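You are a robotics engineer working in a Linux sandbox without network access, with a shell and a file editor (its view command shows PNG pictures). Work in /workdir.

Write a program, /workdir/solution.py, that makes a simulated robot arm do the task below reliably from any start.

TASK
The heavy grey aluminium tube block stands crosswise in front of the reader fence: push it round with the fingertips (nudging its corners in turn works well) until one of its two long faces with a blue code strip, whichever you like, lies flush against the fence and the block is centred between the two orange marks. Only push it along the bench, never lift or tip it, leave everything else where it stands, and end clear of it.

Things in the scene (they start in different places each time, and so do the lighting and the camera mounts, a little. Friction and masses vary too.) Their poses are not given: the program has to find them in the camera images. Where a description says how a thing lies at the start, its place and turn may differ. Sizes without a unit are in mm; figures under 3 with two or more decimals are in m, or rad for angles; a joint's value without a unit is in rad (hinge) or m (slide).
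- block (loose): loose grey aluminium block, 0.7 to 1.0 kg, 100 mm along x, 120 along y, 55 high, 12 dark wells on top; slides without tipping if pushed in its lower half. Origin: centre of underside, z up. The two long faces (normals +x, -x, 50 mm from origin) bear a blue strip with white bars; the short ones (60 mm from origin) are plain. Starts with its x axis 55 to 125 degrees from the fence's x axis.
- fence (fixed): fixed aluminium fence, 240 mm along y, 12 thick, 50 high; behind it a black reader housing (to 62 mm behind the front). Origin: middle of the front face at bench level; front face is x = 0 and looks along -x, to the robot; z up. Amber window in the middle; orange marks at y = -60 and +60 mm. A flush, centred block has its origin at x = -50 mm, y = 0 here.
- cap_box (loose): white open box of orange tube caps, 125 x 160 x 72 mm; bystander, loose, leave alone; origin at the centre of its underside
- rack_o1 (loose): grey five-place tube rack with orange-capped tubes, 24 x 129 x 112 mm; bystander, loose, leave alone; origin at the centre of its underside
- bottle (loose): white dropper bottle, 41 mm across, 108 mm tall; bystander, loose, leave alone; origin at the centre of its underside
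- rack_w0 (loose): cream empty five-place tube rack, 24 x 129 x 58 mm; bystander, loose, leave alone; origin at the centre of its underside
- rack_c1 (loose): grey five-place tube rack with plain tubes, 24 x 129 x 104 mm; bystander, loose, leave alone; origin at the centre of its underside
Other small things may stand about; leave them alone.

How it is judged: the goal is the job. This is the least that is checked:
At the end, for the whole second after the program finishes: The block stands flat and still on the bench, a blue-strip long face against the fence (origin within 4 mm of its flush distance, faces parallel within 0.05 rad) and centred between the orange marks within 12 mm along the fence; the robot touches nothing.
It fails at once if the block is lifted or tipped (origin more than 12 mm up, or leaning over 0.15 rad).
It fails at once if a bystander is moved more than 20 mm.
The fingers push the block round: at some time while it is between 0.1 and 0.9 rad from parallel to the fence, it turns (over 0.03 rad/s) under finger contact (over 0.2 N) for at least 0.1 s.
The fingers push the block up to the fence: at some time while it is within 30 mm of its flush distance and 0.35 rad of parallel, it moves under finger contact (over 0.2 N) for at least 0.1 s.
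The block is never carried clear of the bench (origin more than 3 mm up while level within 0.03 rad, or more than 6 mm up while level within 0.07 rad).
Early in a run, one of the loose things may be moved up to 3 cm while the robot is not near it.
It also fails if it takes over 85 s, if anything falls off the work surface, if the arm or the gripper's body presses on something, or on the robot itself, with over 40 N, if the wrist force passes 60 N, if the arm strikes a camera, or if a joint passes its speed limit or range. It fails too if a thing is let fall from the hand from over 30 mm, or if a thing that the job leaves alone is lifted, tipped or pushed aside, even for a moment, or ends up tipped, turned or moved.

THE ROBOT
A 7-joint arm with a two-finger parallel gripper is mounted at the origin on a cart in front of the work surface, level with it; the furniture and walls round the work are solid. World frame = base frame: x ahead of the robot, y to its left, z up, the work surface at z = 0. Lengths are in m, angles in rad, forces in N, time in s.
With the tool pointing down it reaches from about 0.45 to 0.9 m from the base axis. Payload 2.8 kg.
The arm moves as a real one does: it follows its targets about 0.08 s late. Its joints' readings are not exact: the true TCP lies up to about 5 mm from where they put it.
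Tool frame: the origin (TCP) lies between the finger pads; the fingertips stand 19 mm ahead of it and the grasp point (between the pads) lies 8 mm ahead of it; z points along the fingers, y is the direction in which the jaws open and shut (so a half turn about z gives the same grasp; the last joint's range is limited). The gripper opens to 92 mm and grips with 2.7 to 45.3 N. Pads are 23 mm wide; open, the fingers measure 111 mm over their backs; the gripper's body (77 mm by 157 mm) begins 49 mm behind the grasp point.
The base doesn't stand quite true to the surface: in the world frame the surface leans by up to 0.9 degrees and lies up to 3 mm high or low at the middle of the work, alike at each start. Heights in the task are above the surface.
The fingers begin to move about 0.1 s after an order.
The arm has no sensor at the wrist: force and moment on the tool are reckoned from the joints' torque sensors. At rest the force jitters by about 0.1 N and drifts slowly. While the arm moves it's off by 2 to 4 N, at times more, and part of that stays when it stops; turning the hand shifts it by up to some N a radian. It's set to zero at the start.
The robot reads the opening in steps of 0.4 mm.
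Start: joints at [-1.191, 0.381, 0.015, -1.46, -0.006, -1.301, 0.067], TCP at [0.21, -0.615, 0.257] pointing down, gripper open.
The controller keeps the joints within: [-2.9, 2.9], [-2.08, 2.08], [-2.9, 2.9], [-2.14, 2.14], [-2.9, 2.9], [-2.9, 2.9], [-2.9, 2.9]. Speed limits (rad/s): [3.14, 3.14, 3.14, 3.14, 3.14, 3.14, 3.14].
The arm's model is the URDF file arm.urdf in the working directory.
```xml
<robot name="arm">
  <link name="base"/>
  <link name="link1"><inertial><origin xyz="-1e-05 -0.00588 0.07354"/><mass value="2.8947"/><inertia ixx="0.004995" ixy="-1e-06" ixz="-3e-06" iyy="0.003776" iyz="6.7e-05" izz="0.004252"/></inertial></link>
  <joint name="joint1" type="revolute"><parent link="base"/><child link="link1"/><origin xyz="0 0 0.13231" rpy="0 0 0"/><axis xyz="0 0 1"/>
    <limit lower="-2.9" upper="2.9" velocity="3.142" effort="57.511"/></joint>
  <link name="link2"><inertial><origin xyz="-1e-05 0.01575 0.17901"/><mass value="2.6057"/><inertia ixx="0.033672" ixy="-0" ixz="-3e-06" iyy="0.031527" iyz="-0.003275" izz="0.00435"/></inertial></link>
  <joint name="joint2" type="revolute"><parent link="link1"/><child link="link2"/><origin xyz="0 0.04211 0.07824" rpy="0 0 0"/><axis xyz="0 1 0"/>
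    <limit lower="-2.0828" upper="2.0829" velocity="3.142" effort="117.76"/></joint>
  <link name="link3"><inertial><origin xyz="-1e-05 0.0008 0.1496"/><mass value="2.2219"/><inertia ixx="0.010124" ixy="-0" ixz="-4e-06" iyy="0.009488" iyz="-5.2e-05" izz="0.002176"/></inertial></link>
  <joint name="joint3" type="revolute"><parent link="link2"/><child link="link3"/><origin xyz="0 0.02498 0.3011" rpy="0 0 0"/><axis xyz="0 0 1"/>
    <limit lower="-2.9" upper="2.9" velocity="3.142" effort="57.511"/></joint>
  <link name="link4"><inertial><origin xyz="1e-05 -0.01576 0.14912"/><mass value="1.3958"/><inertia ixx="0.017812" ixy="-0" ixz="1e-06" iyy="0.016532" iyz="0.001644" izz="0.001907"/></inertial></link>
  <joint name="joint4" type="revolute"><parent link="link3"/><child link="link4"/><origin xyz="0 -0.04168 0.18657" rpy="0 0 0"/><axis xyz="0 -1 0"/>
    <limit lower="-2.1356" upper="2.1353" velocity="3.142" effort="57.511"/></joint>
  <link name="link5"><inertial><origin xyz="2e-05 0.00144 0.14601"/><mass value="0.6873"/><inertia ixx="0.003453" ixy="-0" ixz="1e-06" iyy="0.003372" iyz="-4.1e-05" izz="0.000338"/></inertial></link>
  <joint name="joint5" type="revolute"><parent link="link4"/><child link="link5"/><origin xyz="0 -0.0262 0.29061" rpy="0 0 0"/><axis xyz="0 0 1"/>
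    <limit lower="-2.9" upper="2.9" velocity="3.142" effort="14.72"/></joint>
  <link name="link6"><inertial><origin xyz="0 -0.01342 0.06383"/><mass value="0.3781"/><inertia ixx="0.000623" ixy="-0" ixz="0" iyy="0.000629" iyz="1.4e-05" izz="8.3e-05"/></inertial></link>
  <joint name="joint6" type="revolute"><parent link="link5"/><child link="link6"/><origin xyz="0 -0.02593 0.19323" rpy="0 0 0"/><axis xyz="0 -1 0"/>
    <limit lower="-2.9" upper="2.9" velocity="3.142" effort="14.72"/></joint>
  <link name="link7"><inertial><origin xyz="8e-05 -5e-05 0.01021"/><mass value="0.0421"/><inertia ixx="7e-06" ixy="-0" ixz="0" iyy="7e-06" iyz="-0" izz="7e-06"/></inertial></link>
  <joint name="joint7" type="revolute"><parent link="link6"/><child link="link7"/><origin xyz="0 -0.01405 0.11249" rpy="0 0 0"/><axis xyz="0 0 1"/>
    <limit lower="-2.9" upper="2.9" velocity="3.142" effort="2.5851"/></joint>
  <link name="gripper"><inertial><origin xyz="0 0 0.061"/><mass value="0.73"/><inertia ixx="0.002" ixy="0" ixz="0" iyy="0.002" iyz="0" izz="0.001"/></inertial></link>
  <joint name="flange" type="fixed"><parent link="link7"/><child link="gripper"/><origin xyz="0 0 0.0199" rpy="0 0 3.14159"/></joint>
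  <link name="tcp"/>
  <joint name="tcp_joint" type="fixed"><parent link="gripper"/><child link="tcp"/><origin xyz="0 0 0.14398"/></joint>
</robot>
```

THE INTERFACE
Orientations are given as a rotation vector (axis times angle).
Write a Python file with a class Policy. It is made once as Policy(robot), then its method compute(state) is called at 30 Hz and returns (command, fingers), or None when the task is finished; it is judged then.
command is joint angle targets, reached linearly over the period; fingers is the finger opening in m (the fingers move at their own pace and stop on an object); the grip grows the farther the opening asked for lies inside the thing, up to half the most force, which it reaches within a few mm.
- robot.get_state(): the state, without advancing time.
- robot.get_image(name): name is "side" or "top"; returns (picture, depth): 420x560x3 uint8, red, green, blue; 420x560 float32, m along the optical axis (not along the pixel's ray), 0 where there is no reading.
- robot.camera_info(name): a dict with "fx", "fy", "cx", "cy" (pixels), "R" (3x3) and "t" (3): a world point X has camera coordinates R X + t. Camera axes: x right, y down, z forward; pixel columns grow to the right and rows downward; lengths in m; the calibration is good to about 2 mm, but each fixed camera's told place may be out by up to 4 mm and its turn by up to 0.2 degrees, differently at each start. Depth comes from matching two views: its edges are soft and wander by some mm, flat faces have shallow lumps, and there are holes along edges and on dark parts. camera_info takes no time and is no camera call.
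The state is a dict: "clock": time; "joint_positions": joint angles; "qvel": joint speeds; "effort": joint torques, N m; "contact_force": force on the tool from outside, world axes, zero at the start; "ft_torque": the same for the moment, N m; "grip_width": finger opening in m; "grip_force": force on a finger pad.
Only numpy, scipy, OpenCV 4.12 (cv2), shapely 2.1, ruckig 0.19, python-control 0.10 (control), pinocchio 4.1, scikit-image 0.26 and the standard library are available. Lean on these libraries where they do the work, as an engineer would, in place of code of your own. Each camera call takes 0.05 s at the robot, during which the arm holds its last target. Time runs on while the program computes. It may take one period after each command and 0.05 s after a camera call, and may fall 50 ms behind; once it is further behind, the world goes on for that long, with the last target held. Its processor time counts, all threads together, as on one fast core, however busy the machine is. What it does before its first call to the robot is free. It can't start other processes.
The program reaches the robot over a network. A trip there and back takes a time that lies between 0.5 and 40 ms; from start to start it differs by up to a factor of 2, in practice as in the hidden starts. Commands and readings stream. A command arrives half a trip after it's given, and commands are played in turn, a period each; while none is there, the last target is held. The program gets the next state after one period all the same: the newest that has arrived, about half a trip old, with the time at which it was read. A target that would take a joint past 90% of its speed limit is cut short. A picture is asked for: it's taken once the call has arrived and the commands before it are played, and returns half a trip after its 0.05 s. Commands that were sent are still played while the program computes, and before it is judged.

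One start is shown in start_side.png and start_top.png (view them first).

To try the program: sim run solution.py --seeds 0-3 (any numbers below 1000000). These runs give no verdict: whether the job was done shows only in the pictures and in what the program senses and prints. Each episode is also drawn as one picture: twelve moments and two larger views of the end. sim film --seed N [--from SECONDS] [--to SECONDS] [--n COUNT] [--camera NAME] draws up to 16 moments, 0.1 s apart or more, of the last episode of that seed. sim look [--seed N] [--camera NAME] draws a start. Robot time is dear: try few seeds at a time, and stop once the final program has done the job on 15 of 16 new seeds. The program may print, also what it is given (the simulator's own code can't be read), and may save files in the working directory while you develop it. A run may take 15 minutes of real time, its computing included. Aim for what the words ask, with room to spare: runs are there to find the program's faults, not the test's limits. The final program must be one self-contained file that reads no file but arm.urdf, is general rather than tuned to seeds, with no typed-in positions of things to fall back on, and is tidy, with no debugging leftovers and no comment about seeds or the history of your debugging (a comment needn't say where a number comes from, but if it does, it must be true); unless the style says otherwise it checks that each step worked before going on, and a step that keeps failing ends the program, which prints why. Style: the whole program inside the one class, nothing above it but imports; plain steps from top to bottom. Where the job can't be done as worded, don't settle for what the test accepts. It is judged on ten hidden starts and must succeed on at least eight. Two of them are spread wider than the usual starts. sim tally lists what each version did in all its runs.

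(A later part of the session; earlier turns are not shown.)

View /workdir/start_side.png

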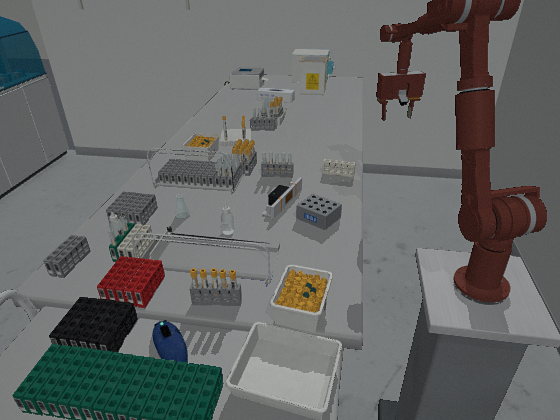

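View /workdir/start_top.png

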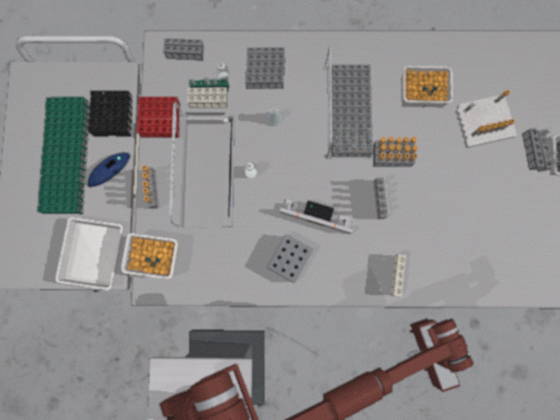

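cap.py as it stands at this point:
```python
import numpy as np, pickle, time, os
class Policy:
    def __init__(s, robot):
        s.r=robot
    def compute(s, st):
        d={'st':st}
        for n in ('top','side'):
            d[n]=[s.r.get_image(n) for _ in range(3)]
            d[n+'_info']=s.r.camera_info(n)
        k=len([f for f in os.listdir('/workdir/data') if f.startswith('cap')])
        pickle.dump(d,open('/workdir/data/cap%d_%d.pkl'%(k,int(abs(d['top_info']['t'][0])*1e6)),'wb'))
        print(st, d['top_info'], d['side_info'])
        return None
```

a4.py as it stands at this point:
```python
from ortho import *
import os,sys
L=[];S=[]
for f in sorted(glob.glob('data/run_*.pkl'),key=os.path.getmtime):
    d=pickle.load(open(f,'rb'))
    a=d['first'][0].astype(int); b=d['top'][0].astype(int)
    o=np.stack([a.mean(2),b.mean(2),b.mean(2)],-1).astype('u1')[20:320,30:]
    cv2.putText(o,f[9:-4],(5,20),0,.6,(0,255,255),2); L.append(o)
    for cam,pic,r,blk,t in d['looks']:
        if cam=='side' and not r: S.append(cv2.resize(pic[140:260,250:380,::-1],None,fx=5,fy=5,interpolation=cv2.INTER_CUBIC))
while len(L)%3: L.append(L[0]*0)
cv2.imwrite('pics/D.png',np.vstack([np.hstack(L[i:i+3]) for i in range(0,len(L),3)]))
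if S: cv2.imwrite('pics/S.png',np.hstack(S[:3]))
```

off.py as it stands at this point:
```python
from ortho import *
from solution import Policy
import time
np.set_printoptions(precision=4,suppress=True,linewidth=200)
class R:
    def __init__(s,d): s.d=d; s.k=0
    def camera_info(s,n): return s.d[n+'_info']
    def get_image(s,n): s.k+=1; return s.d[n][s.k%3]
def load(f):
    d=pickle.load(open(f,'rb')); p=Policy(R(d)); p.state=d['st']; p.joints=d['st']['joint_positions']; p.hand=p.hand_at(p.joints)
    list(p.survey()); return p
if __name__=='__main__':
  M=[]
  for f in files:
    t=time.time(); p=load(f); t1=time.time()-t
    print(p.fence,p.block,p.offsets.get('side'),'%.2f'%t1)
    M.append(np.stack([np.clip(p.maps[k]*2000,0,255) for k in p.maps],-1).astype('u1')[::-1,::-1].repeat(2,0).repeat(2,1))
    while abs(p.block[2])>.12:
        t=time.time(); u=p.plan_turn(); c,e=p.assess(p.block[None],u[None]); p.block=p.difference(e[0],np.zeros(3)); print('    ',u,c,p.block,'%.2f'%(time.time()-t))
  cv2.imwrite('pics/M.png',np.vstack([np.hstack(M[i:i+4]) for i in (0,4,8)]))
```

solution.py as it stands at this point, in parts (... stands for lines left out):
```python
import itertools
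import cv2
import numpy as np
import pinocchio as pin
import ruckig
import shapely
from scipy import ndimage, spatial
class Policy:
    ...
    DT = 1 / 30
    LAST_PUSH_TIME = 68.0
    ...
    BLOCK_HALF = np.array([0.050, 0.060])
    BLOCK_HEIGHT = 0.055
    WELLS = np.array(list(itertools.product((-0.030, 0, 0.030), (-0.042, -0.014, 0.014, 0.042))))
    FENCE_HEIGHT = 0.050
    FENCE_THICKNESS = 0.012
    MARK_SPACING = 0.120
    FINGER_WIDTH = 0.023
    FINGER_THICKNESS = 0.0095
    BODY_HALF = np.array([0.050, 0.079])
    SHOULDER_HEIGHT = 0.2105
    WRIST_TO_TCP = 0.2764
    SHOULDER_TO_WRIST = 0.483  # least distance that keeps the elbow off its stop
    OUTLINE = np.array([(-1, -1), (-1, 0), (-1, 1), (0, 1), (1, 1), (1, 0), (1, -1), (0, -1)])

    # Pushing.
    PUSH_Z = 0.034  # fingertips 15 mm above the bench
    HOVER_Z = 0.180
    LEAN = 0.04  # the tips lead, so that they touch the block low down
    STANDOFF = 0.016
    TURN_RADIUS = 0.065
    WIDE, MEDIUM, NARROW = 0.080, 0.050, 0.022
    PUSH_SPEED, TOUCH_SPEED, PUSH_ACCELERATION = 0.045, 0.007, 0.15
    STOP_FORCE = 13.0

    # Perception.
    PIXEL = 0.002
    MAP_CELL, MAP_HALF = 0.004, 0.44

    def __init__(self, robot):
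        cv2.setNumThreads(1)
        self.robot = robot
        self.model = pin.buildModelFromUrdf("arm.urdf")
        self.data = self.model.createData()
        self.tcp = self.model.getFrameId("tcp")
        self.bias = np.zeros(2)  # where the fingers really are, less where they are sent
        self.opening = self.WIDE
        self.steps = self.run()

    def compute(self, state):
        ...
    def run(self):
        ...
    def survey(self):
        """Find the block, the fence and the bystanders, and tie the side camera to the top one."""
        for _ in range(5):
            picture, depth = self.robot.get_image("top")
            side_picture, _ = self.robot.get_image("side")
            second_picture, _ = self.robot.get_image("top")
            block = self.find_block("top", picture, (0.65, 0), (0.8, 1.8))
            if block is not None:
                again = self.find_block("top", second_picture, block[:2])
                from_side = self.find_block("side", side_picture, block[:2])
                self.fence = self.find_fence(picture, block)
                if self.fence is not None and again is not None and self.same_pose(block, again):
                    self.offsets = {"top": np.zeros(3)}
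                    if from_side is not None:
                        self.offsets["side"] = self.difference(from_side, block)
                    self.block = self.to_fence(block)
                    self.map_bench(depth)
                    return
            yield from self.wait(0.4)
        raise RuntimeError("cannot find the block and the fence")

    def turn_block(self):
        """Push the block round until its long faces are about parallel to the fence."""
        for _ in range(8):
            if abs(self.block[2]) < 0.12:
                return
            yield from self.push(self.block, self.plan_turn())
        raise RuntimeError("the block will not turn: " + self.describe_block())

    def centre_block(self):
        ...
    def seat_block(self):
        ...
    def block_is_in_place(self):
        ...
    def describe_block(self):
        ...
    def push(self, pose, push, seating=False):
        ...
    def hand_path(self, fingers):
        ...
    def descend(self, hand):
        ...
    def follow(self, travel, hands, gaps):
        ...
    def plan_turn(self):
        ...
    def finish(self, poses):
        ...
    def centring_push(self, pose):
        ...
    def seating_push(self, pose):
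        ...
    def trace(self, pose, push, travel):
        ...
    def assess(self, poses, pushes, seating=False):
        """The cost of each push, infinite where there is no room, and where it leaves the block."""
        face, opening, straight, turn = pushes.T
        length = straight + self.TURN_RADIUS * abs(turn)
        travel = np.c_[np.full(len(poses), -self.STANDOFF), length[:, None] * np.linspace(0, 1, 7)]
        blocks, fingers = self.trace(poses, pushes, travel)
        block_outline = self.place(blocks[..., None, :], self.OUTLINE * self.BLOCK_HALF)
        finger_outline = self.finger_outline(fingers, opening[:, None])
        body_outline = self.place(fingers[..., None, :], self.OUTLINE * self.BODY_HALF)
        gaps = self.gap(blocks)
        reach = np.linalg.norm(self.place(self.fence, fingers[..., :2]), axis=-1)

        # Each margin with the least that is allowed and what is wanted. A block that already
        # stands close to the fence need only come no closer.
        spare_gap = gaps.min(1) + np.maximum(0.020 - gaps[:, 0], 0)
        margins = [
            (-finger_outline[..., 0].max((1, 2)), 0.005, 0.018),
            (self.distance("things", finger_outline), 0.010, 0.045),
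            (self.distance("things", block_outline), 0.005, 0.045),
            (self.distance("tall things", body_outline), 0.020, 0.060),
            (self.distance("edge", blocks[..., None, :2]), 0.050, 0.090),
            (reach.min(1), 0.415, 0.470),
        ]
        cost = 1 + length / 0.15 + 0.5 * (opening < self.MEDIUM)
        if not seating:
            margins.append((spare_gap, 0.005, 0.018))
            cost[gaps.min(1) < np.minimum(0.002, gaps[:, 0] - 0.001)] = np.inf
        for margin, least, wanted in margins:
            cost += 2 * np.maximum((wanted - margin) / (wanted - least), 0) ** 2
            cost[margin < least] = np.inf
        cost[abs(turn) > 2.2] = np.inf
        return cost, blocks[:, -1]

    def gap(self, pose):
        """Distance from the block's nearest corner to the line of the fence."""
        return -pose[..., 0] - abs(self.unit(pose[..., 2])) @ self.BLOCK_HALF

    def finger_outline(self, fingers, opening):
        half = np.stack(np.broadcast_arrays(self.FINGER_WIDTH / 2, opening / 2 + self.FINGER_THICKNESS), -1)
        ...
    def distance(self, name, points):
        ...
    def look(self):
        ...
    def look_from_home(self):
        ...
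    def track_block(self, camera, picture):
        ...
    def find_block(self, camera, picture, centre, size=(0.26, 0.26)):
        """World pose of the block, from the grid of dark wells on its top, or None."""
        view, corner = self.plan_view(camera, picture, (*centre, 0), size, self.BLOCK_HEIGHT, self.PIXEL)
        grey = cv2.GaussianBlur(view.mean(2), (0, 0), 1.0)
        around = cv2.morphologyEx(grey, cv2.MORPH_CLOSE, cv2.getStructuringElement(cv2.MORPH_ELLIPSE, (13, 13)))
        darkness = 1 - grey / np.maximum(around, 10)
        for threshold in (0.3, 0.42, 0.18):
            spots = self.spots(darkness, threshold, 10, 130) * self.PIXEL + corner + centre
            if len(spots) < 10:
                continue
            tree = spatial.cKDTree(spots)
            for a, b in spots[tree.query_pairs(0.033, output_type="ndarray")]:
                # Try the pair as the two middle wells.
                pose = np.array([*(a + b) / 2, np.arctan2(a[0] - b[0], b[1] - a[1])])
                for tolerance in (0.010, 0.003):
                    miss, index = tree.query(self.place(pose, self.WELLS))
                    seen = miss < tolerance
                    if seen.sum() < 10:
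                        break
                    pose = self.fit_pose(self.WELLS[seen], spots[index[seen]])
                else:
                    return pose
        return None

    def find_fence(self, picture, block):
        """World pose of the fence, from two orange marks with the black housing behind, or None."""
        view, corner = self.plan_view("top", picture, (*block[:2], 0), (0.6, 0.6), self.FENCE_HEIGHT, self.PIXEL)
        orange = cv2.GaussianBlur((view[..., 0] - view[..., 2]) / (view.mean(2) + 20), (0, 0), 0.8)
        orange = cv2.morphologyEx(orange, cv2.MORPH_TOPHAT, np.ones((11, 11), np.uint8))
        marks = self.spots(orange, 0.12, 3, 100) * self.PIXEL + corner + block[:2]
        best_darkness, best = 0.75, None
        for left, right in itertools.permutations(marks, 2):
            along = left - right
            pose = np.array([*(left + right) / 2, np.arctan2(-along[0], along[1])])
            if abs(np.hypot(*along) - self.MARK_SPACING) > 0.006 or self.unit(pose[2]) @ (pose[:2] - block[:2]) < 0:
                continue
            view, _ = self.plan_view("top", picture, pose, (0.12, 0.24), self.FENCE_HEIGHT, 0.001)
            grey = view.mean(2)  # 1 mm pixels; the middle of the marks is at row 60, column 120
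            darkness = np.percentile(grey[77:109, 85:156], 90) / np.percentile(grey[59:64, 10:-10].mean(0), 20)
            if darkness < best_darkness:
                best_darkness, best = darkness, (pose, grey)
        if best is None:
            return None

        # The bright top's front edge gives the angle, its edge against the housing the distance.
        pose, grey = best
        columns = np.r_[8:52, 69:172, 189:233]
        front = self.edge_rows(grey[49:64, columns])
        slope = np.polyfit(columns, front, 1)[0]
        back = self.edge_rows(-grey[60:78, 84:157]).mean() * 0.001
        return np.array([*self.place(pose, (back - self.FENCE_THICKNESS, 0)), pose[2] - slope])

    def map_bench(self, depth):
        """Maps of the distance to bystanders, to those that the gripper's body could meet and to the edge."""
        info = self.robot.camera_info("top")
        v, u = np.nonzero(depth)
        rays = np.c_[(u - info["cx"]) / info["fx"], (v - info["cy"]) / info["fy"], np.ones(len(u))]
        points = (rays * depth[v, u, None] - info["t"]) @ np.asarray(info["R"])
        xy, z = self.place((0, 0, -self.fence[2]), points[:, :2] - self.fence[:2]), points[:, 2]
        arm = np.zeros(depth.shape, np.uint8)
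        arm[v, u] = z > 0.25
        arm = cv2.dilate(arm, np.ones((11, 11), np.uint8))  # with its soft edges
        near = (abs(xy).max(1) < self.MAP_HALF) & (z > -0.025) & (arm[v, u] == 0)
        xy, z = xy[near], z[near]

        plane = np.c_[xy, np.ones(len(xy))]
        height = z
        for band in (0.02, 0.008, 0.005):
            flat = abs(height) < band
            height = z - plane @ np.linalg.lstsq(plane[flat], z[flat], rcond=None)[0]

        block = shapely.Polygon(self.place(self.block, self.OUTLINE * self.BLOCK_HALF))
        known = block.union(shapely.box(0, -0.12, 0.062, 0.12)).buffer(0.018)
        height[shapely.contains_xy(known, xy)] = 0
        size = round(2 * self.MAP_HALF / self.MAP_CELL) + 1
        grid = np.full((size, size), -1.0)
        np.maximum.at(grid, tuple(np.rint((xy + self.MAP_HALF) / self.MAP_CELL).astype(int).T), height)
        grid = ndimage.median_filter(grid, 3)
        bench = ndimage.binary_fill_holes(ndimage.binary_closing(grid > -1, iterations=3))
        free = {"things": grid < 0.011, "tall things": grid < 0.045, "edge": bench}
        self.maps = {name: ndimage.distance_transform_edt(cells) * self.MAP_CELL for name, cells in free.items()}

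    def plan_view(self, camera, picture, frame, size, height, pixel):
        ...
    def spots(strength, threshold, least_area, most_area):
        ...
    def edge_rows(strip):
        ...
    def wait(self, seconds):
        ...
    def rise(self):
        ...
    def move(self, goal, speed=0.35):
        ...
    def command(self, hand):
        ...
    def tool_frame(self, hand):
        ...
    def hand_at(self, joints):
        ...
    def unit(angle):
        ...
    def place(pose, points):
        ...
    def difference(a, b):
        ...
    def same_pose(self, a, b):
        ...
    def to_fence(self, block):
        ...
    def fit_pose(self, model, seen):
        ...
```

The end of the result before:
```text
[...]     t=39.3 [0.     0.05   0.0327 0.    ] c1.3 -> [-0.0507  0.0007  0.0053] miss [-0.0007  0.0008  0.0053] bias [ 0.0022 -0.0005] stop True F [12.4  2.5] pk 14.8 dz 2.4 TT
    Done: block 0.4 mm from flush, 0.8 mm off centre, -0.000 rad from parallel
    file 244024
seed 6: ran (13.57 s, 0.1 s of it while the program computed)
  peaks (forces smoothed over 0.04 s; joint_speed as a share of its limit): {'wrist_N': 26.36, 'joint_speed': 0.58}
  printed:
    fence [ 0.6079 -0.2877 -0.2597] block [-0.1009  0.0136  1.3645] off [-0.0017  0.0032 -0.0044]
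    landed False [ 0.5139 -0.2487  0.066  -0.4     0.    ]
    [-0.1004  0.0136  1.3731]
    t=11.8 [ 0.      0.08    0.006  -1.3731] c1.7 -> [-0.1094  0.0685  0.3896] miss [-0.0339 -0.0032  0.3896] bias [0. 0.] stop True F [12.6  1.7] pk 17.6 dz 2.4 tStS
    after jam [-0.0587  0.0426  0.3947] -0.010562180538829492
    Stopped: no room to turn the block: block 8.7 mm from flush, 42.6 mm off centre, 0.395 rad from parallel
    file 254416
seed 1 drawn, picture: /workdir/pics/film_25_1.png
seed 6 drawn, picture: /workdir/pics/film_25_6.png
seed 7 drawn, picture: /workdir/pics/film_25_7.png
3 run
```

```bash
cd /workdir; python - <<'E'
s=open('solution.py').read()
old=s[s.index("        for threshold in (0.3, 0.42, 0.18):"):s.index("    def find_fence")]
new='''        most_seen, best = 10, None  # the grid shifted by a row still explains nine wells
        for threshold in (0.3, 0.42, 0.18):
            spots = self.spots(darkness, threshold, 10, 130) * self.PIXEL + corner + centre
            if len(spots) <= most_seen:
                continue
            tree = spatial.cKDTree(spots)
            for a, b in spots[tree.query_pairs(0.033, output_type="ndarray")]:
                # Try the pair as the two middle wells.
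                pose = np.array([*(a + b) / 2, np.arctan2(a[0] - b[0], b[1] - a[1])])
                for tolerance in (0.010, 0.003):
                    miss, index = tree.query(self.place(pose, self.WELLS))
                    seen = miss < tolerance
                    if seen.sum() <= most_seen:
                        break
                    pose = self.fit_pose(self.WELLS[seen], spots[index[seen]])
                else:
                    most_seen, best = seen.sum(), pose
            if most_seen == len(self.WELLS):
                break
        return best

'''
s=s.replace(old,new); open('solution.py','w').write(s)
E
cat > a6.py <<'E'
from off import *
import collections
c=collections.Counter()
for f in glob.glob('data/run_*'):
    d=pickle.load(open(f,'rb')); p=Policy(R(d)); p.fence=d['fence']
    for cam,pic,r,blk,t in d['looks']:
        b=p.find_block(cam,pic,p.place(p.fence,(-.12,0)),(.44,.5)); c[cam,r,b is not None]+=1
        if '254416' in f: print(t,cam,r,blk,b if b is None else p.to_fence(b))
print(c)
p=load(files[6])
for g in (-.001,.002):
 for th in (.13,.2,.3,.4,.5,.6,.7,.8,.9,1.,1.2,1.4,1.57):
  out=[]
  for y in (-.06,0,.06):
   for sg in (1,-1):
    p.block=np.array([0,y,sg*th]); p.block[0]=p.gap(p.block)-g; n=0
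    try:
        while abs(p.block[2])>.12 and n<8:
            u=p.plan_turn(); p.block=p.difference(p.assess(p.block[None],u[None])[1][0],np.zeros(3)); n+=1
        out.append(n)
    except RuntimeError: out.append('X')
  print(g,th,out)
E
python a6.py
```

```text
4.2167 top False [-0.1009  0.0136  1.3645] None
4.2167 side True [-0.1004  0.0136  1.3731] [-0.1029  0.0163  1.3687]
5.9417 top False [-0.1404  0.0136  1.3731] None
5.9417 side True [-0.1403  0.0135  1.3759] [-0.1028  0.0162  1.3719]
11.775 top False [-0.1403  0.0135  1.3759] None
11.775 side True [-0.1094  0.0685  0.3896] [-0.0719  0.0712  0.385 ]
12.0 top False [-0.1094  0.0685  0.3896] None
12.0 side True [-0.0587  0.0426  0.3947] [-0.0718  0.0711  0.3855]
Counter({('top', True, True): 37, ('top', False, False): 30, ('side', True, True): 28, ('side', False, False): 1, ('side', False, True): 1})
-0.001 0.13 [3, 'X', 'X', 'X', 'X', 3]
-0.001 0.2 [3, 'X', 3, 3, 'X', 3]
-0.001 0.3 [2, 'X', 2, 2, 'X', 2]
-0.001 0.4 [2, 3, 2, 2, 'X', 2]
-0.001 0.5 [2, 4, 2, 2, 'X', 2]
-0.001 0.6 ['X', 'X', 'X', 'X', 'X', 'X']
-0.001 0.7 ['X', 'X', 'X', 'X', 'X', 'X']
-0.001 0.8 ['X', 'X', 'X', 'X', 'X', 'X']
-0.001 0.9 [3, 3, 3, 3, 3, 3]
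-0.001 1.0 [2, 3, 3, 3, 3, 'X']
-0.001 1.2 [2, 2, 2, 2, 2, 'X']
-0.001 1.4 [3, 3, 2, 3, 2, 'X']
-0.001 1.57 ['X', 'X', 'X', 'X', 'X', 'X']
0.002 0.13 [3, 'X', 3, 3, 'X', 3]
0.002 0.2 [2, 'X', 2, 2, 'X', 2]
0.002 0.3 [2, 'X', 2, 2, 'X', 2]
0.002 0.4 [2, 3, 2, 2, 'X', 2]
0.002 0.5 [2, 3, 2, 2, 'X', 2]
0.002 0.6 ['X', 'X', 'X', 'X', 'X', 'X']
0.002 0.7 ['X', 'X', 'X', 'X', 'X', 'X']
0.002 0.8 ['X', 'X', 'X', 'X', 'X', 'X']
0.002 0.9 [3, 3, 3, 3, 3, 3]
0.002 1.0 [2, 3, 3, 3, 3, 'X']
0.002 1.2 [2, 3, 2, 2, 3, 'X']
0.002 1.4 [2, 2, 2, 2, 2, 3]
0.002 1.57 ['X', 'X', 'X', 'X', 'X', 'X']
```

```bash
cd /workdir; python - <<'E'
s=open('solution.py').read()
s=s.replace("""            if abs(self.block[2]) < 0.12:
""","""            if abs(self.block[2]) < 0.2:  # the straight pushes that follow square up the rest
""")
s=s.replace("""        self.bias = np.zeros(2)  # where the fingers really are, less where they are sent
        self.opening = self.WIDE
""","""        self.state = self.joints = self.hand = self.home = None
        self.opening = self.WIDE
        self.fence = None  # its world pose
        self.block = None  # its latest pose
        self.maps = {}
        self.offsets = {}  # for each camera in use, where it sees the block less where the top one does
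        self.bias = np.zeros(2)  # where the fingers really are less where they are sent
""")
s=s.replace("""                    self.offsets = {"top": np.zeros(3)}
""","""                    self.offsets["top"] = np.zeros(3)
""")
s=s.replace("""    WIDE, MEDIUM, NARROW = 0.080, 0.050, 0.022
""","""    WIDE, MEDIUM, NARROW = 0.080, 0.050, 0.022  # finger openings
""")
s=s.replace("    STANDOFF = 0.016\n","    STANDOFF = 0.016  # how far from the face the fingers come down\n")
open('solution.py','w').write(s)
E
sed -n 1,215p solution.py; python off.py | tail -4; sim run solution.py --seeds 100-103
```

```text
import itertools

import cv2
import numpy as np
import pinocchio as pin
import ruckig
import shapely
from scipy import ndimage, spatial


class Policy:
    """Pushes the tube block round, centres it between the marks and seats it against the fence.

    Every push is made with both fingertips on one face, so the block follows the hand along
    a straight line and then a gentle arc. A push is (face, opening, straight, turn): the push
    heads along the block's x axis turned by `face` quarter turns. Poses are (x, y, angle), in
    the fence's frame unless called world. The hand is (x, y, z, yaw, lean) in the world.
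    """

    DT = 1 / 30
    LAST_PUSH_TIME = 68.0

    # The block, the fence and the robot.
    BLOCK_HALF = np.array([0.050, 0.060])
    BLOCK_HEIGHT = 0.055
    WELLS = np.array(list(itertools.product((-0.030, 0, 0.030), (-0.042, -0.014, 0.014, 0.042))))
    FENCE_HEIGHT = 0.050
    FENCE_THICKNESS = 0.012
    MARK_SPACING = 0.120
    FINGER_WIDTH = 0.023
    FINGER_THICKNESS = 0.0095
    BODY_HALF = np.array([0.050, 0.079])
    SHOULDER_HEIGHT = 0.2105
    WRIST_TO_TCP = 0.2764
    SHOULDER_TO_WRIST = 0.483  # least distance that keeps the elbow off its stop
    OUTLINE = np.array([(-1, -1), (-1, 0), (-1, 1), (0, 1), (1, 1), (1, 0), (1, -1), (0, -1)])

    # Pushing.
    PUSH_Z = 0.034  # fingertips 15 mm above the bench
    HOVER_Z = 0.180
    LEAN = 0.04  # the tips lead, so that they touch the block low down
    STANDOFF = 0.016  # how far from the face the fingers come down
    TURN_RADIUS = 0.065
    WIDE, MEDIUM, NARROW = 0.080, 0.050, 0.022  # finger openings
    PUSH_SPEED, TOUCH_SPEED, PUSH_ACCELERATION = 0.045, 0.007, 0.15
    STOP_FORCE = 13.0

    # Perception.
    PIXEL = 0.002
    MAP_CELL, MAP_HALF = 0.004, 0.44

    def __init__(self, robot):
        cv2.setNumThreads(1)
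        self.robot = robot
        self.model = pin.buildModelFromUrdf("arm.urdf")
        self.data = self.model.createData()
        self.tcp = self.model.getFrameId("tcp")
        self.state = self.joints = self.hand = self.home = None
        self.opening = self.WIDE
        self.fence = None  # its world pose
        self.block = None  # its latest pose
        self.maps = {}
        self.offsets = {}  # for each camera in use, where it sees the block less where the top one does
        self.bias = np.zeros(2)  # where the fingers really are less where they are sent
        self.steps = self.run()

    def compute(self, state):
        self.state = state
        return next(self.steps, None)

    # ------------------------------------------------------------------ the job

    def run(self):
        self.joints = np.array(self.state["joint_positions"])
        self.hand = self.home = self.hand_at(self.joints)
        try:
            yield from self.survey()
            for _ in range(3):
                yield from self.turn_block()
                yield from self.look_from_home()
                yield from self.centre_block()
                yield from self.seat_block()
                yield from self.look_from_home()
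                if self.block_is_in_place():
                    print("Done:", self.describe_block())
                    return
            raise RuntimeError("the block does not stay in place: " + self.describe_block())
        except RuntimeError as reason:
            print("Stopped:", reason)
            yield from self.rise()

    def survey(self):
        """Find the block, the fence and the bystanders, and tie the side camera to the top one."""
        for _ in range(5):
            picture, depth = self.robot.get_image("top")
            side_picture, _ = self.robot.get_image("side")
            second_picture, _ = self.robot.get_image("top")
            block = self.find_block("top", picture, (0.65, 0), (0.8, 1.8))
            if block is not None:
                again = self.find_block("top", second_picture, block[:2])
                from_side = self.find_block("side", side_picture, block[:2])
                self.fence = self.find_fence(picture, block)
                if self.fence is not None and again is not None and self.same_pose(block, again):
                    self.offsets["top"] = np.zeros(3)
                    if from_side is not None:
                        self.offsets["side"] = self.difference(from_side, block)
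                    self.block = self.to_fence(block)
                    self.map_bench(depth)
                    return
            yield from self.wait(0.4)
        raise RuntimeError("cannot find the block and the fence")

    def turn_block(self):
        """Push the block round until its long faces are about parallel to the fence."""
        for _ in range(8):
            if abs(self.block[2]) < 0.2:  # the straight pushes that follow square up the rest
                return
            yield from self.push(self.block, self.plan_turn())
        raise RuntimeError("the block will not turn: " + self.describe_block())

    def centre_block(self):
        """Push a short face along the fence until the block is between the marks."""
        for _ in range(5):
            if abs(self.block[1]) < 0.003:
                return
            pose = self.block * (1, 1, 0)
            yield from self.push(pose, self.centring_push(pose))
        raise RuntimeError("the block will not centre: " + self.describe_block())

    def seat_block(self):
        """Push the near long face until the fence is felt to stop the block."""
        for _ in range(3):
            pose = self.block * (1, 1, 0)
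            stopped = yield from self.push(pose, self.seating_push(pose), seating=True)
            if stopped and self.gap(self.block) < 0.006:
                return
        raise RuntimeError("the block does not reach the fence: " + self.describe_block())

    def block_is_in_place(self):
        x, y, angle = self.block
        return abs(x + self.BLOCK_HALF[0]) < 0.003 and abs(y) < 0.006 and abs(angle) < 0.03

    def describe_block(self):
        x, y, angle = self.block
        return (f"block {-1000 * (x + self.BLOCK_HALF[0]):.1f} mm from flush, "
                f"{1000 * y:.1f} mm off centre, {angle:.3f} rad from parallel")

    # ------------------------------------------------------------------ one push

    def push(self, pose, push, seating=False):
        """Make one push and look at the result. Returns whether the block was felt to stop."""
        if self.state["clock"] > self.LAST_PUSH_TIME:
            raise RuntimeError("out of time: " + self.describe_block())
        if not np.isfinite(self.assess(pose[None], np.array([push]), seating)[0][0]):
            raise RuntimeError("no room for the next push: " + self.describe_block())
        face, self.opening, straight, turn = push
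        length = straight + self.TURN_RADIUS * abs(turn) + (0.020 if seating else 0)
        travel = np.linspace(-self.STANDOFF, length, 200)
        blocks, fingers = self.trace(pose, np.array(push), travel)
        hands = self.hand_path(fingers)

        # Hover over the start, and make sure that the block is still where it was.
        hover, before = [*hands[0, :2], self.HOVER_Z, *hands[0, 3:]], self.block
        yield from self.move(hover)
        yield from self.look()
        if not self.same_pose(before, self.block):
            return False

        # Come down beside the face; the look may have taken the hand home.
        yield from self.move(hover)
        landed = yield from self.descend(hands[0])
        if not landed:
            print("The fingers met something on the way down.")
            yield from self.rise()
            yield from self.look_from_home()
            return False

        # Push, then back off and rise.
        gaps = np.minimum(self.gap(blocks), -self.finger_outline(fingers, self.opening)[..., 0].max(-1))
        stopped = yield from self.follow(travel, hands, gaps)
        heading = self.hand[3] + (0 if self.hand[4] > 0 else np.pi)
        ahead = np.array([np.cos(heading), np.sin(heading), 0, 0, 0])
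        yield from self.move(self.hand - 0.008 * ahead)
        yield from self.rise()
        yield from self.look()

        # Where the block has stopped shows how far the fingers really went.
        miss = self.difference(self.block, blocks[-1])
        if not stopped and abs(miss[2]) < 0.05:
            normal = self.unit(fingers[-1, 2])
            self.bias = self.bias + normal * np.clip(miss[:2] @ normal, -0.012, 0.012)
        return stopped

    def hand_path(self, fingers):
        """World hand poses for finger poses, in the half turn of the hand that suits the wrist."""
        xy = self.place(self.fence, fingers[:, :2] - self.bias)
        heading = fingers[:, 2] + self.fence[2]
        bearing = np.arctan2(xy[:, 1], xy[:, 0])
        halves = [n for n in range(-4, 5) if abs(heading + n * np.pi - bearing).max() < 2.75]
        n = min(halves, key=lambda n: abs(heading[0] + n * np.pi - self.hand[3]))
        ones = np.ones(len(xy))
        return np.c_[xy, self.PUSH_Z * ones, heading + n * np.pi, self.LEAN * (-1) ** n * ones]

    def descend(self, hand):
        """Lower the hand, slowly from the block's top down. Returns whether the way was free."""
        yield from self.move([*hand[:2], self.BLOCK_HEIGHT + 0.032, *hand[3:]])
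        yield from self.wait(0.15)
        rest = self.state["contact_force"][2]
        for command in self.move(hand, speed=0.05):
            yield command
            if self.state["contact_force"][2] - rest > self.STOP_FORCE:
                return False
        yield from self.wait(0.2)
        return True

     [ 0.      0.08    0.006  -1.1261] [1.528] [-0.0737  0.0853  0.    ] 0.02
[ 0.5738 -0.3294 -0.0617] [-0.1119  0.042  -1.0723] [-0.0026  0.0129  0.0129] 0.22
     [2.   0.05 0.03 0.  ] [1.2] [-0.1262  0.0683 -1.0723] 0.05
     [0.     0.08   0.006  1.0723] [1.6437] [-0.0662  0.0291  0.    ] 0.00
seed 100: ran (39.77 s, 0.23 s of it while the program computed)
  peaks (forces smoothed over 0.04 s; joint_speed as a share of its limit): {'wrist_N': 12.41, 'joint_speed': 0.5}
  printed:
    Done: block 0.0 mm from flush, 0.6 mm off centre, -0.001 rad from parallel
seed 101: ran (28.98 s, 0.18 s of it while the program computed)
  peaks (forces smoothed over 0.04 s; joint_speed as a share of its limit): {'wrist_N': 14.55, 'joint_speed': 0.51}
  printed:
    Done: block 0.5 mm from flush, -3.0 mm off centre, 0.002 rad from parallel
seed 102: ran (34.02 s, 0.23 s of it while the program computed)
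  peaks (forces smoothed over 0.04 s; joint_speed as a share of its limit): {'wrist_N': 14.16, 'joint_speed': 0.6}
  printed:
    Done: block 0.7 mm from flush, 1.1 mm off centre, 0.004 rad from parallel
seed 103: ran (36.88 s, 0.19 s of it while the program computed)
  peaks (forces smoothed over 0.04 s; joint_speed as a share of its limit): {'wrist_N': 14.46, 'joint_speed': 0.7}
  printed:
    Done: block 0.6 mm from flush, -0.3 mm off centre, -0.001 rad from parallel
seed 100 drawn, picture: /workdir/pics/film_29_100.png
seed 101 drawn, picture: /workdir/pics/film_29_101.png
seed 102 drawn, picture: /workdir/pics/film_29_102.png
seed 103 drawn, picture: /workdir/pics/film_29_103.png
4 run
```

```bash
cd /workdir; sim run solution.py --seeds 104-109 | grep -v -e printed -e drawn; sim run solution.py --seeds 110-115 | grep -v -e printed -e drawn; ls pics
```

```text
seed 104: ran (38.16 s, 0.11 s of it while the program computed)
  peaks (forces smoothed over 0.04 s; joint_speed as a share of its limit): {'wrist_N': 14.3, 'joint_speed': 0.52}
    Done: block 0.5 mm from flush, -1.7 mm off centre, 0.000 rad from parallel
seed 105: ran (34.78 s, 0.12 s of it while the program computed)
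  peaks (forces smoothed over 0.04 s; joint_speed as a share of its limit): {'wrist_N': 15.35, 'joint_speed': 0.6}
    Done: block 0.3 mm from flush, 0.3 mm off centre, 0.000 rad from parallel
seed 106: ran (38.24 s, 0.23 s of it while the program computed)
  peaks (forces smoothed over 0.04 s; joint_speed as a share of its limit): {'wrist_N': 12.51, 'joint_speed': 0.61}
    Done: block 0.8 mm from flush, 0.4 mm off centre, -0.002 rad from parallel
seed 107: ran (35.48 s, 0.23 s of it while the program computed)
  peaks (forces smoothed over 0.04 s; joint_speed as a share of its limit): {'wrist_N': 13.27, 'joint_speed': 0.69}
    Done: block 0.4 mm from flush, -1.1 mm off centre, -0.001 rad from parallel
seed 108: ran (37.64 s, 0.18 s of it while the program computed)
  peaks (forces smoothed over 0.04 s; joint_speed as a share of its limit): {'wrist_N': 15.31, 'joint_speed': 0.48}
    Done: block 0.5 mm from flush, 0.5 mm off centre, -0.002 rad from parallel
seed 109: ran (41.37 s, 0.23 s of it while the program computed)
  peaks (forces smoothed over 0.04 s; joint_speed as a share of its limit): {'wrist_N': 13.96, 'joint_speed': 0.53}
    Done: block -0.0 mm from flush, -0.5 mm off centre, 0.000 rad from parallel
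6 run
seed 110: ran (34.55 s, 0.18 s of it while the program computed)
  peaks (forces smoothed over 0.04 s; joint_speed as a share of its limit): {'wrist_N': 13.8, 'joint_speed': 0.48}
    Done: block 0.8 mm from flush, 0.3 mm off centre, 0.001 rad from parallel
seed 111: ran (39.66 s, 0.18 s of it while the program computed)
  peaks (forces smoothed over 0.04 s; joint_speed as a share of its limit): {'wrist_N': 15.36, 'joint_speed': 0.5}
    Done: block 0.5 mm from flush, -1.4 mm off centre, -0.003 rad from parallel
seed 112: ran (31.62 s, 0.28 s of it while the program computed)
  peaks (forces smoothed over 0.04 s; joint_speed as a share of its limit): {'wrist_N': 15.32, 'joint_speed': 0.54}
    Done: block 0.7 mm from flush, 2.1 mm off centre, 0.003 rad from parallel
seed 113: ran (31.97 s, 0.26 s of it while the program computed)
  peaks (forces smoothed over 0.04 s; joint_speed as a share of its limit): {'wrist_N': 13.38, 'joint_speed': 0.71}
    Done: block 0.3 mm from flush, -1.2 mm off centre, -0.003 rad from parallel
seed 114: ran (26.67 s, 0.23 s of it while the program computed)
  peaks (forces smoothed over 0.04 s; joint_speed as a share of its limit): {'wrist_N': 2.21, 'joint_speed': 0.6}
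    Stopped: no room for the next push: block 22.5 mm from flush, -7.3 mm off centre, -0.004 rad from parallel
seed 115: ran (35.43 s, 0.16 s of it while the program computed)
  peaks (forces smoothed over 0.04 s; joint_speed as a share of its limit): {'wrist_N': 14.58, 'joint_speed': 0.7}
    Done: block 0.7 mm from flush, -0.1 mm off centre, 0.000 rad from parallel
6 run
D.png
F.png
H.png
M.png
S.png
T.png
film_13_2.png
film_16_0.png
film_16_1.png
film_16_2.png
film_22_10.png
film_22_11.png
film_22_6.png
film_22_7.png
film_22_8.png
film_22_9.png
film_25_1.png
film_25_6.png
film_25_7.png
film_29_100.png
film_29_101.png
film_29_102.png
film_29_103.png
film_35_104.png
film_35_105.png
film_35_106.png
film_35_107.png
film_35_108.png
film_35_109.png
film_41_110.png
film_41_111.png
film_41_112.png
film_41_113.png
film_41_114.png
film_41_115.png
```

View /workdir/pics/film_41_114.png

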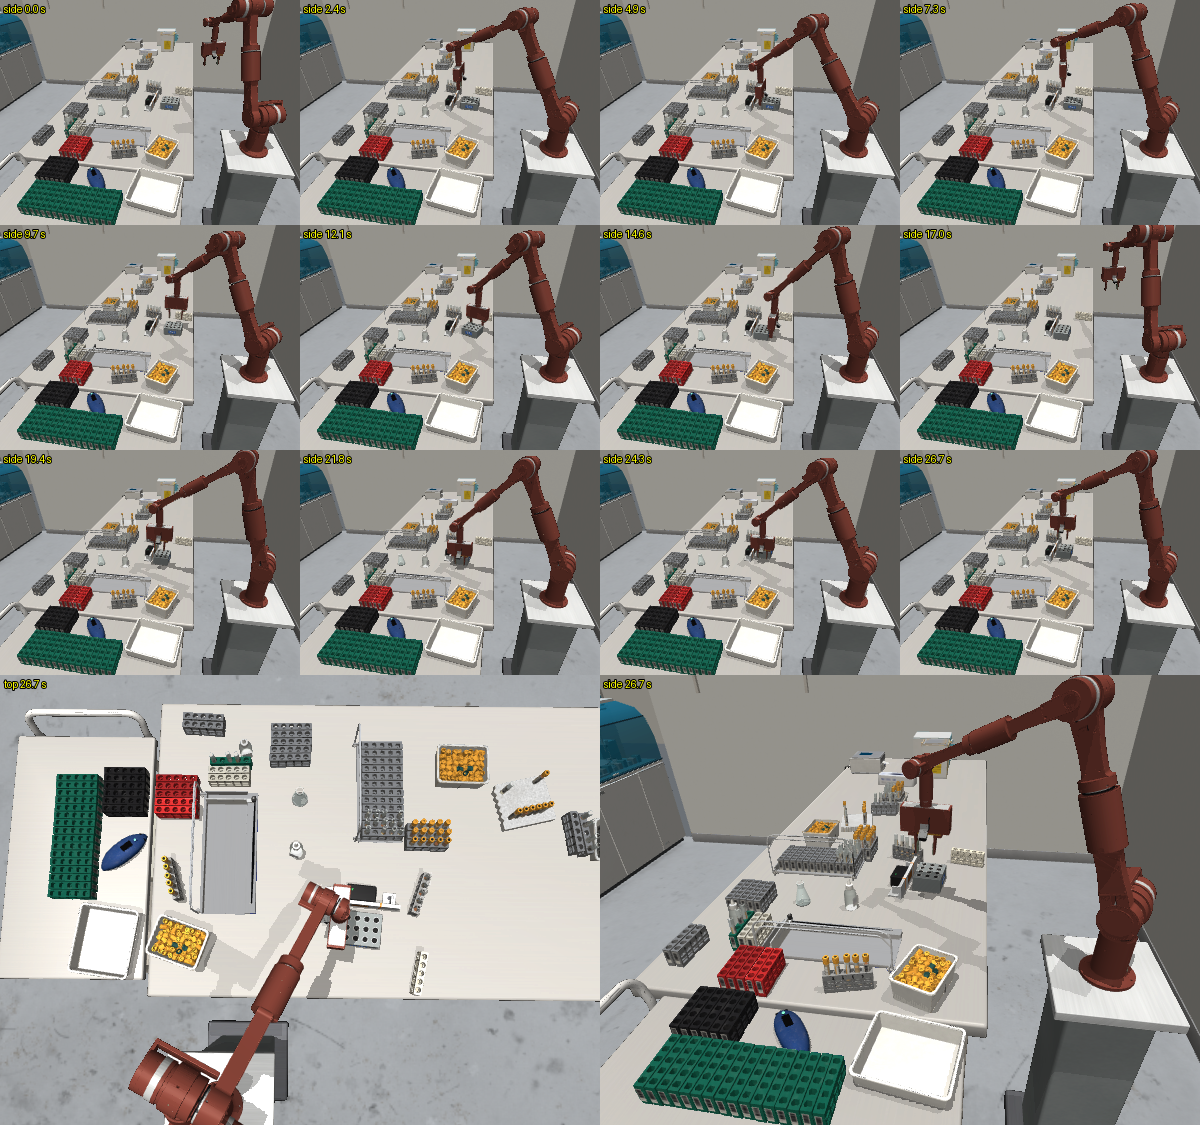

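```bash
cd /workdir; cp solution.py v2.py; python - <<'E'
s=open('solution.py').read()
s=s.replace("""    BODY_HALF = np.array([0.050, 0.079])
""","""    # The gripper's body from above, with the housing on its side drawn on both sides.
    BODY_OUTLINE = np.array([(side * x, y) for side in (-1, 1) for x, y in (
        (0.024, -0.079), (0.024, -0.045), (0.055, -0.018), (0.055, 0.018), (0.024, 0.045), (0.024, 0.079))])
""")
s=s.replace("self.OUTLINE * self.BODY_HALF","self.BODY_OUTLINE")
old=s[s.index("        for _ in range(5):\n            if abs(self.block[1])"):s.index("        raise RuntimeError(\"the block will not centre")]
new='''        for attempt in range(6):
            pose = self.block * (1, 1, 0)
            push = self.centring_push(pose)
            room = self.has_room(pose, push)
            if abs(pose[1]) < (0.003 if room else self.CENTRE_TOLERANCE):
                return
            if not room:
                yield from self.push(self.block, self.plan_turn())
                yield from self.turn_block()
                continue
            # The first push is the least exact: keep it short if an overshoot could not be undone.
            overshot = np.array([pose[0], -np.sign(pose[1]) * 0.012, 0])
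            if attempt == 0 and not self.has_room(overshot, self.centring_push(overshot)):
                push[2] = max(push[2] - 0.010, 0)
            yield from self.push(pose, push)
'''
s=s.replace(old,new)
s=s.replace("abs(y) < 0.006 and","abs(y) < self.CENTRE_TOLERANCE and")
s=s.replace("    LAST_PUSH_TIME = 68.0\n","    LAST_PUSH_TIME = 68.0\n    CENTRE_TOLERANCE = 0.006\n")
s=s.replace("if not np.isfinite(self.assess(pose[None], np.array([push]), seating)[0][0]):","if not self.has_room(pose, push, seating):")
s=s.replace("face, self.opening, straight, turn = push","_, self.opening, straight, turn = push").replace("self.trace(pose, np.array(push), travel)","self.trace(pose, push, travel)")
s=s.replace("""    def gap(self, pose):""","""    def has_room(self, pose, push, seating=False):
        return np.isfinite(self.assess(pose[None], push[None], seating)[0][0])

    def gap(self, pose):""")
open('solution.py','w').write(s)
E
sim run cap.py --seeds 114 | head -1
cat > mc2.py <<'E'
# whole job logic offline: ideal pushes with an unknown hand offset and arc slip, racks shifted closer
from off import *
import collections,sys,importlib,io,contextlib
from scipy import ndimage as ni
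mod=importlib.import_module(sys.argv[1]); rng=np.random.default_rng(1)
class Sim(mod.Policy):
    def look_from_home(s): s.t+=3; yield from ()
    def push(s,pose,push,seating=False):
        c,e=s.assess(pose[None],np.array([push]),seating)
        if not np.isfinite(c[0]): raise RuntimeError('no room next')
        if s.t>68: raise RuntimeError('time')
        s.t+=7.7; s.n+=1; e=e[0].copy(); n=s.unit(e[2]+push[0]*np.pi/2); m=(s.true-s.bias)@n
        if seating: s.block=np.array([-.05,e[1],0]); return True
        m=max(m+rng.normal()*.001,-push[2]-.065*abs(push[3])); e[:2]+=n*m+np.array([n[1],-n[0]])*push[3]*.003; s.bias=s.bias+n*m
        e[2]+=rng.normal()*.007; s.block=s.difference(e,np.zeros(3)); s.block[0]+=min(0,s.gap(s.block)); return False
        yield
res=collections.Counter()
for f in files:
    p0=load(f); 
    for it in range(60):
        p=Sim(p0.robot); p.fence=p0.fence; p.bias=np.zeros(2); p.true=rng.normal(size=2)*.004; p.t=p.n=0
        sh=rng.integers(-5,6,2) if it%2 else (0,0)
        p.maps={k:np.roll(v,sh,(0,1)) for k,v in p0.maps.items()}
        b=np.array([rng.uniform(-.142,-.098),rng.uniform(-.05,.05),np.radians(rng.uniform(55,125))])
        if it%4==3: b[:2]+=p.unit(rng.uniform(0,7))*.03
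        p.block=p.difference(b,np.zeros(3))
        if p.gap(b)<.002: continue
        try:
            for g in (p.turn_block,p.look_from_home,p.centre_block,p.seat_block): list(g())
            res[p.n]+=1
        except RuntimeError as e: res['fail']+=1; print(f[5:11],sh,str(e)[:16],p.n,b,p.block)
print(sorted(res.items(),key=str))
E
python mc2.py v2 | tail -1; python mc2.py solution
```

```text
seed 114: ran (1.72 s)
[('fail', 11), (2, 13), (3, 286), (4, 371), (5, 88), (6, 6)]
cap3_2 [ 5 -5] no room to turn  0 [-0.0903  0.0482  2.0761] [-0.0903  0.0482 -1.0655]
cap10_ [4 5] no room to turn  0 [-0.1232 -0.0796  1.9836] [-0.1232 -0.0796 -1.158 ]
cap12_ [5 5] no room to turn  0 [-0.1262 -0.0597  1.9713] [-0.1262 -0.0597 -1.1703]
cap12_ (0, 0) no room to turn  0 [-0.1369 -0.043   1.5142] [-0.1369 -0.043   1.5142]
cap12_ [-2  4] no room to turn  0 [-0.129  -0.0372  1.0917] [-0.129  -0.0372  1.0917]
[('fail', 5), (2, 12), (3, 292), (4, 372), (5, 88), (6, 4)]
```

```bash
cd /workdir; cat > a7.py <<'E'
from off import *
p=load(files[12]); print(p.fence,p.block)
b=np.array([-0.1369,-0.043,1.5142])
o=np.stack([(p.maps['things']==0)*255,(p.maps['tall things']==0)*255,(p.maps['edge']==0)*90],-1).astype('u1').repeat(4,0).repeat(4,1).copy()
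def dr(P,c): cv2.polylines(o,[((P+.442)*1000)[:,::-1].astype('i4')],True,c)
dr(p.place(b,p.OUTLINE*p.BLOCK_HALF),(255,255,255)); dr(p.place(p.block,p.OUTLINE*p.BLOCK_HALF),(0,255,255)); dr(np.array([(0,-.12),(0,.12),(.012,.12),(.012,-.12)]),(255,255,255))
bl,fi=p.trace(b,np.array([0,.05,.03,0]),np.array([-.016])); dr(p.place(fi[0],p.BODY_OUTLINE),(0,0,255))
cv2.imwrite('pics/M.png',o[::-1,::-1])
for y in np.arange(.05,-.051,-.01):
    row=''
    for x in np.arange(-.14,-.099,.01):
        for th in (55,72,90,108,125):
            p.block=p.difference(np.array([x,y,np.radians(th)]),np.zeros(3))
            try: p.plan_turn(); row+='.'
            except RuntimeError: row+='X'
        row+=' '
    print('%.2f'%y,row)
E
python a7.py
```

View /workdir/pics/M.png

```text
[ 0.5838 -0.4141 -0.097 ] [-0.1162  0.0146 -1.5543]
0.05 ..... ..... ..... ..... ..... 
0.04 ..... ..... ..... ..... ..... 
0.03 ..... ..... ..... ..... ..... 
0.02 ..... ..... ..... ..... ..... 
0.01 ..... ..... ..... ..... ..... 
-0.00 ..... ..... ..... ..... ..... 
-0.01 ..... ..... ..... ..... ..... 
-0.02 ..... ..... ..... ..... ..... 
-0.03 ..... ..... ..... ..... ..... 
-0.04 ..... ..... ..... ..... ..... 
-0.05 ..X.X ..X.X ..X.X ..X.X .XX.X
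```

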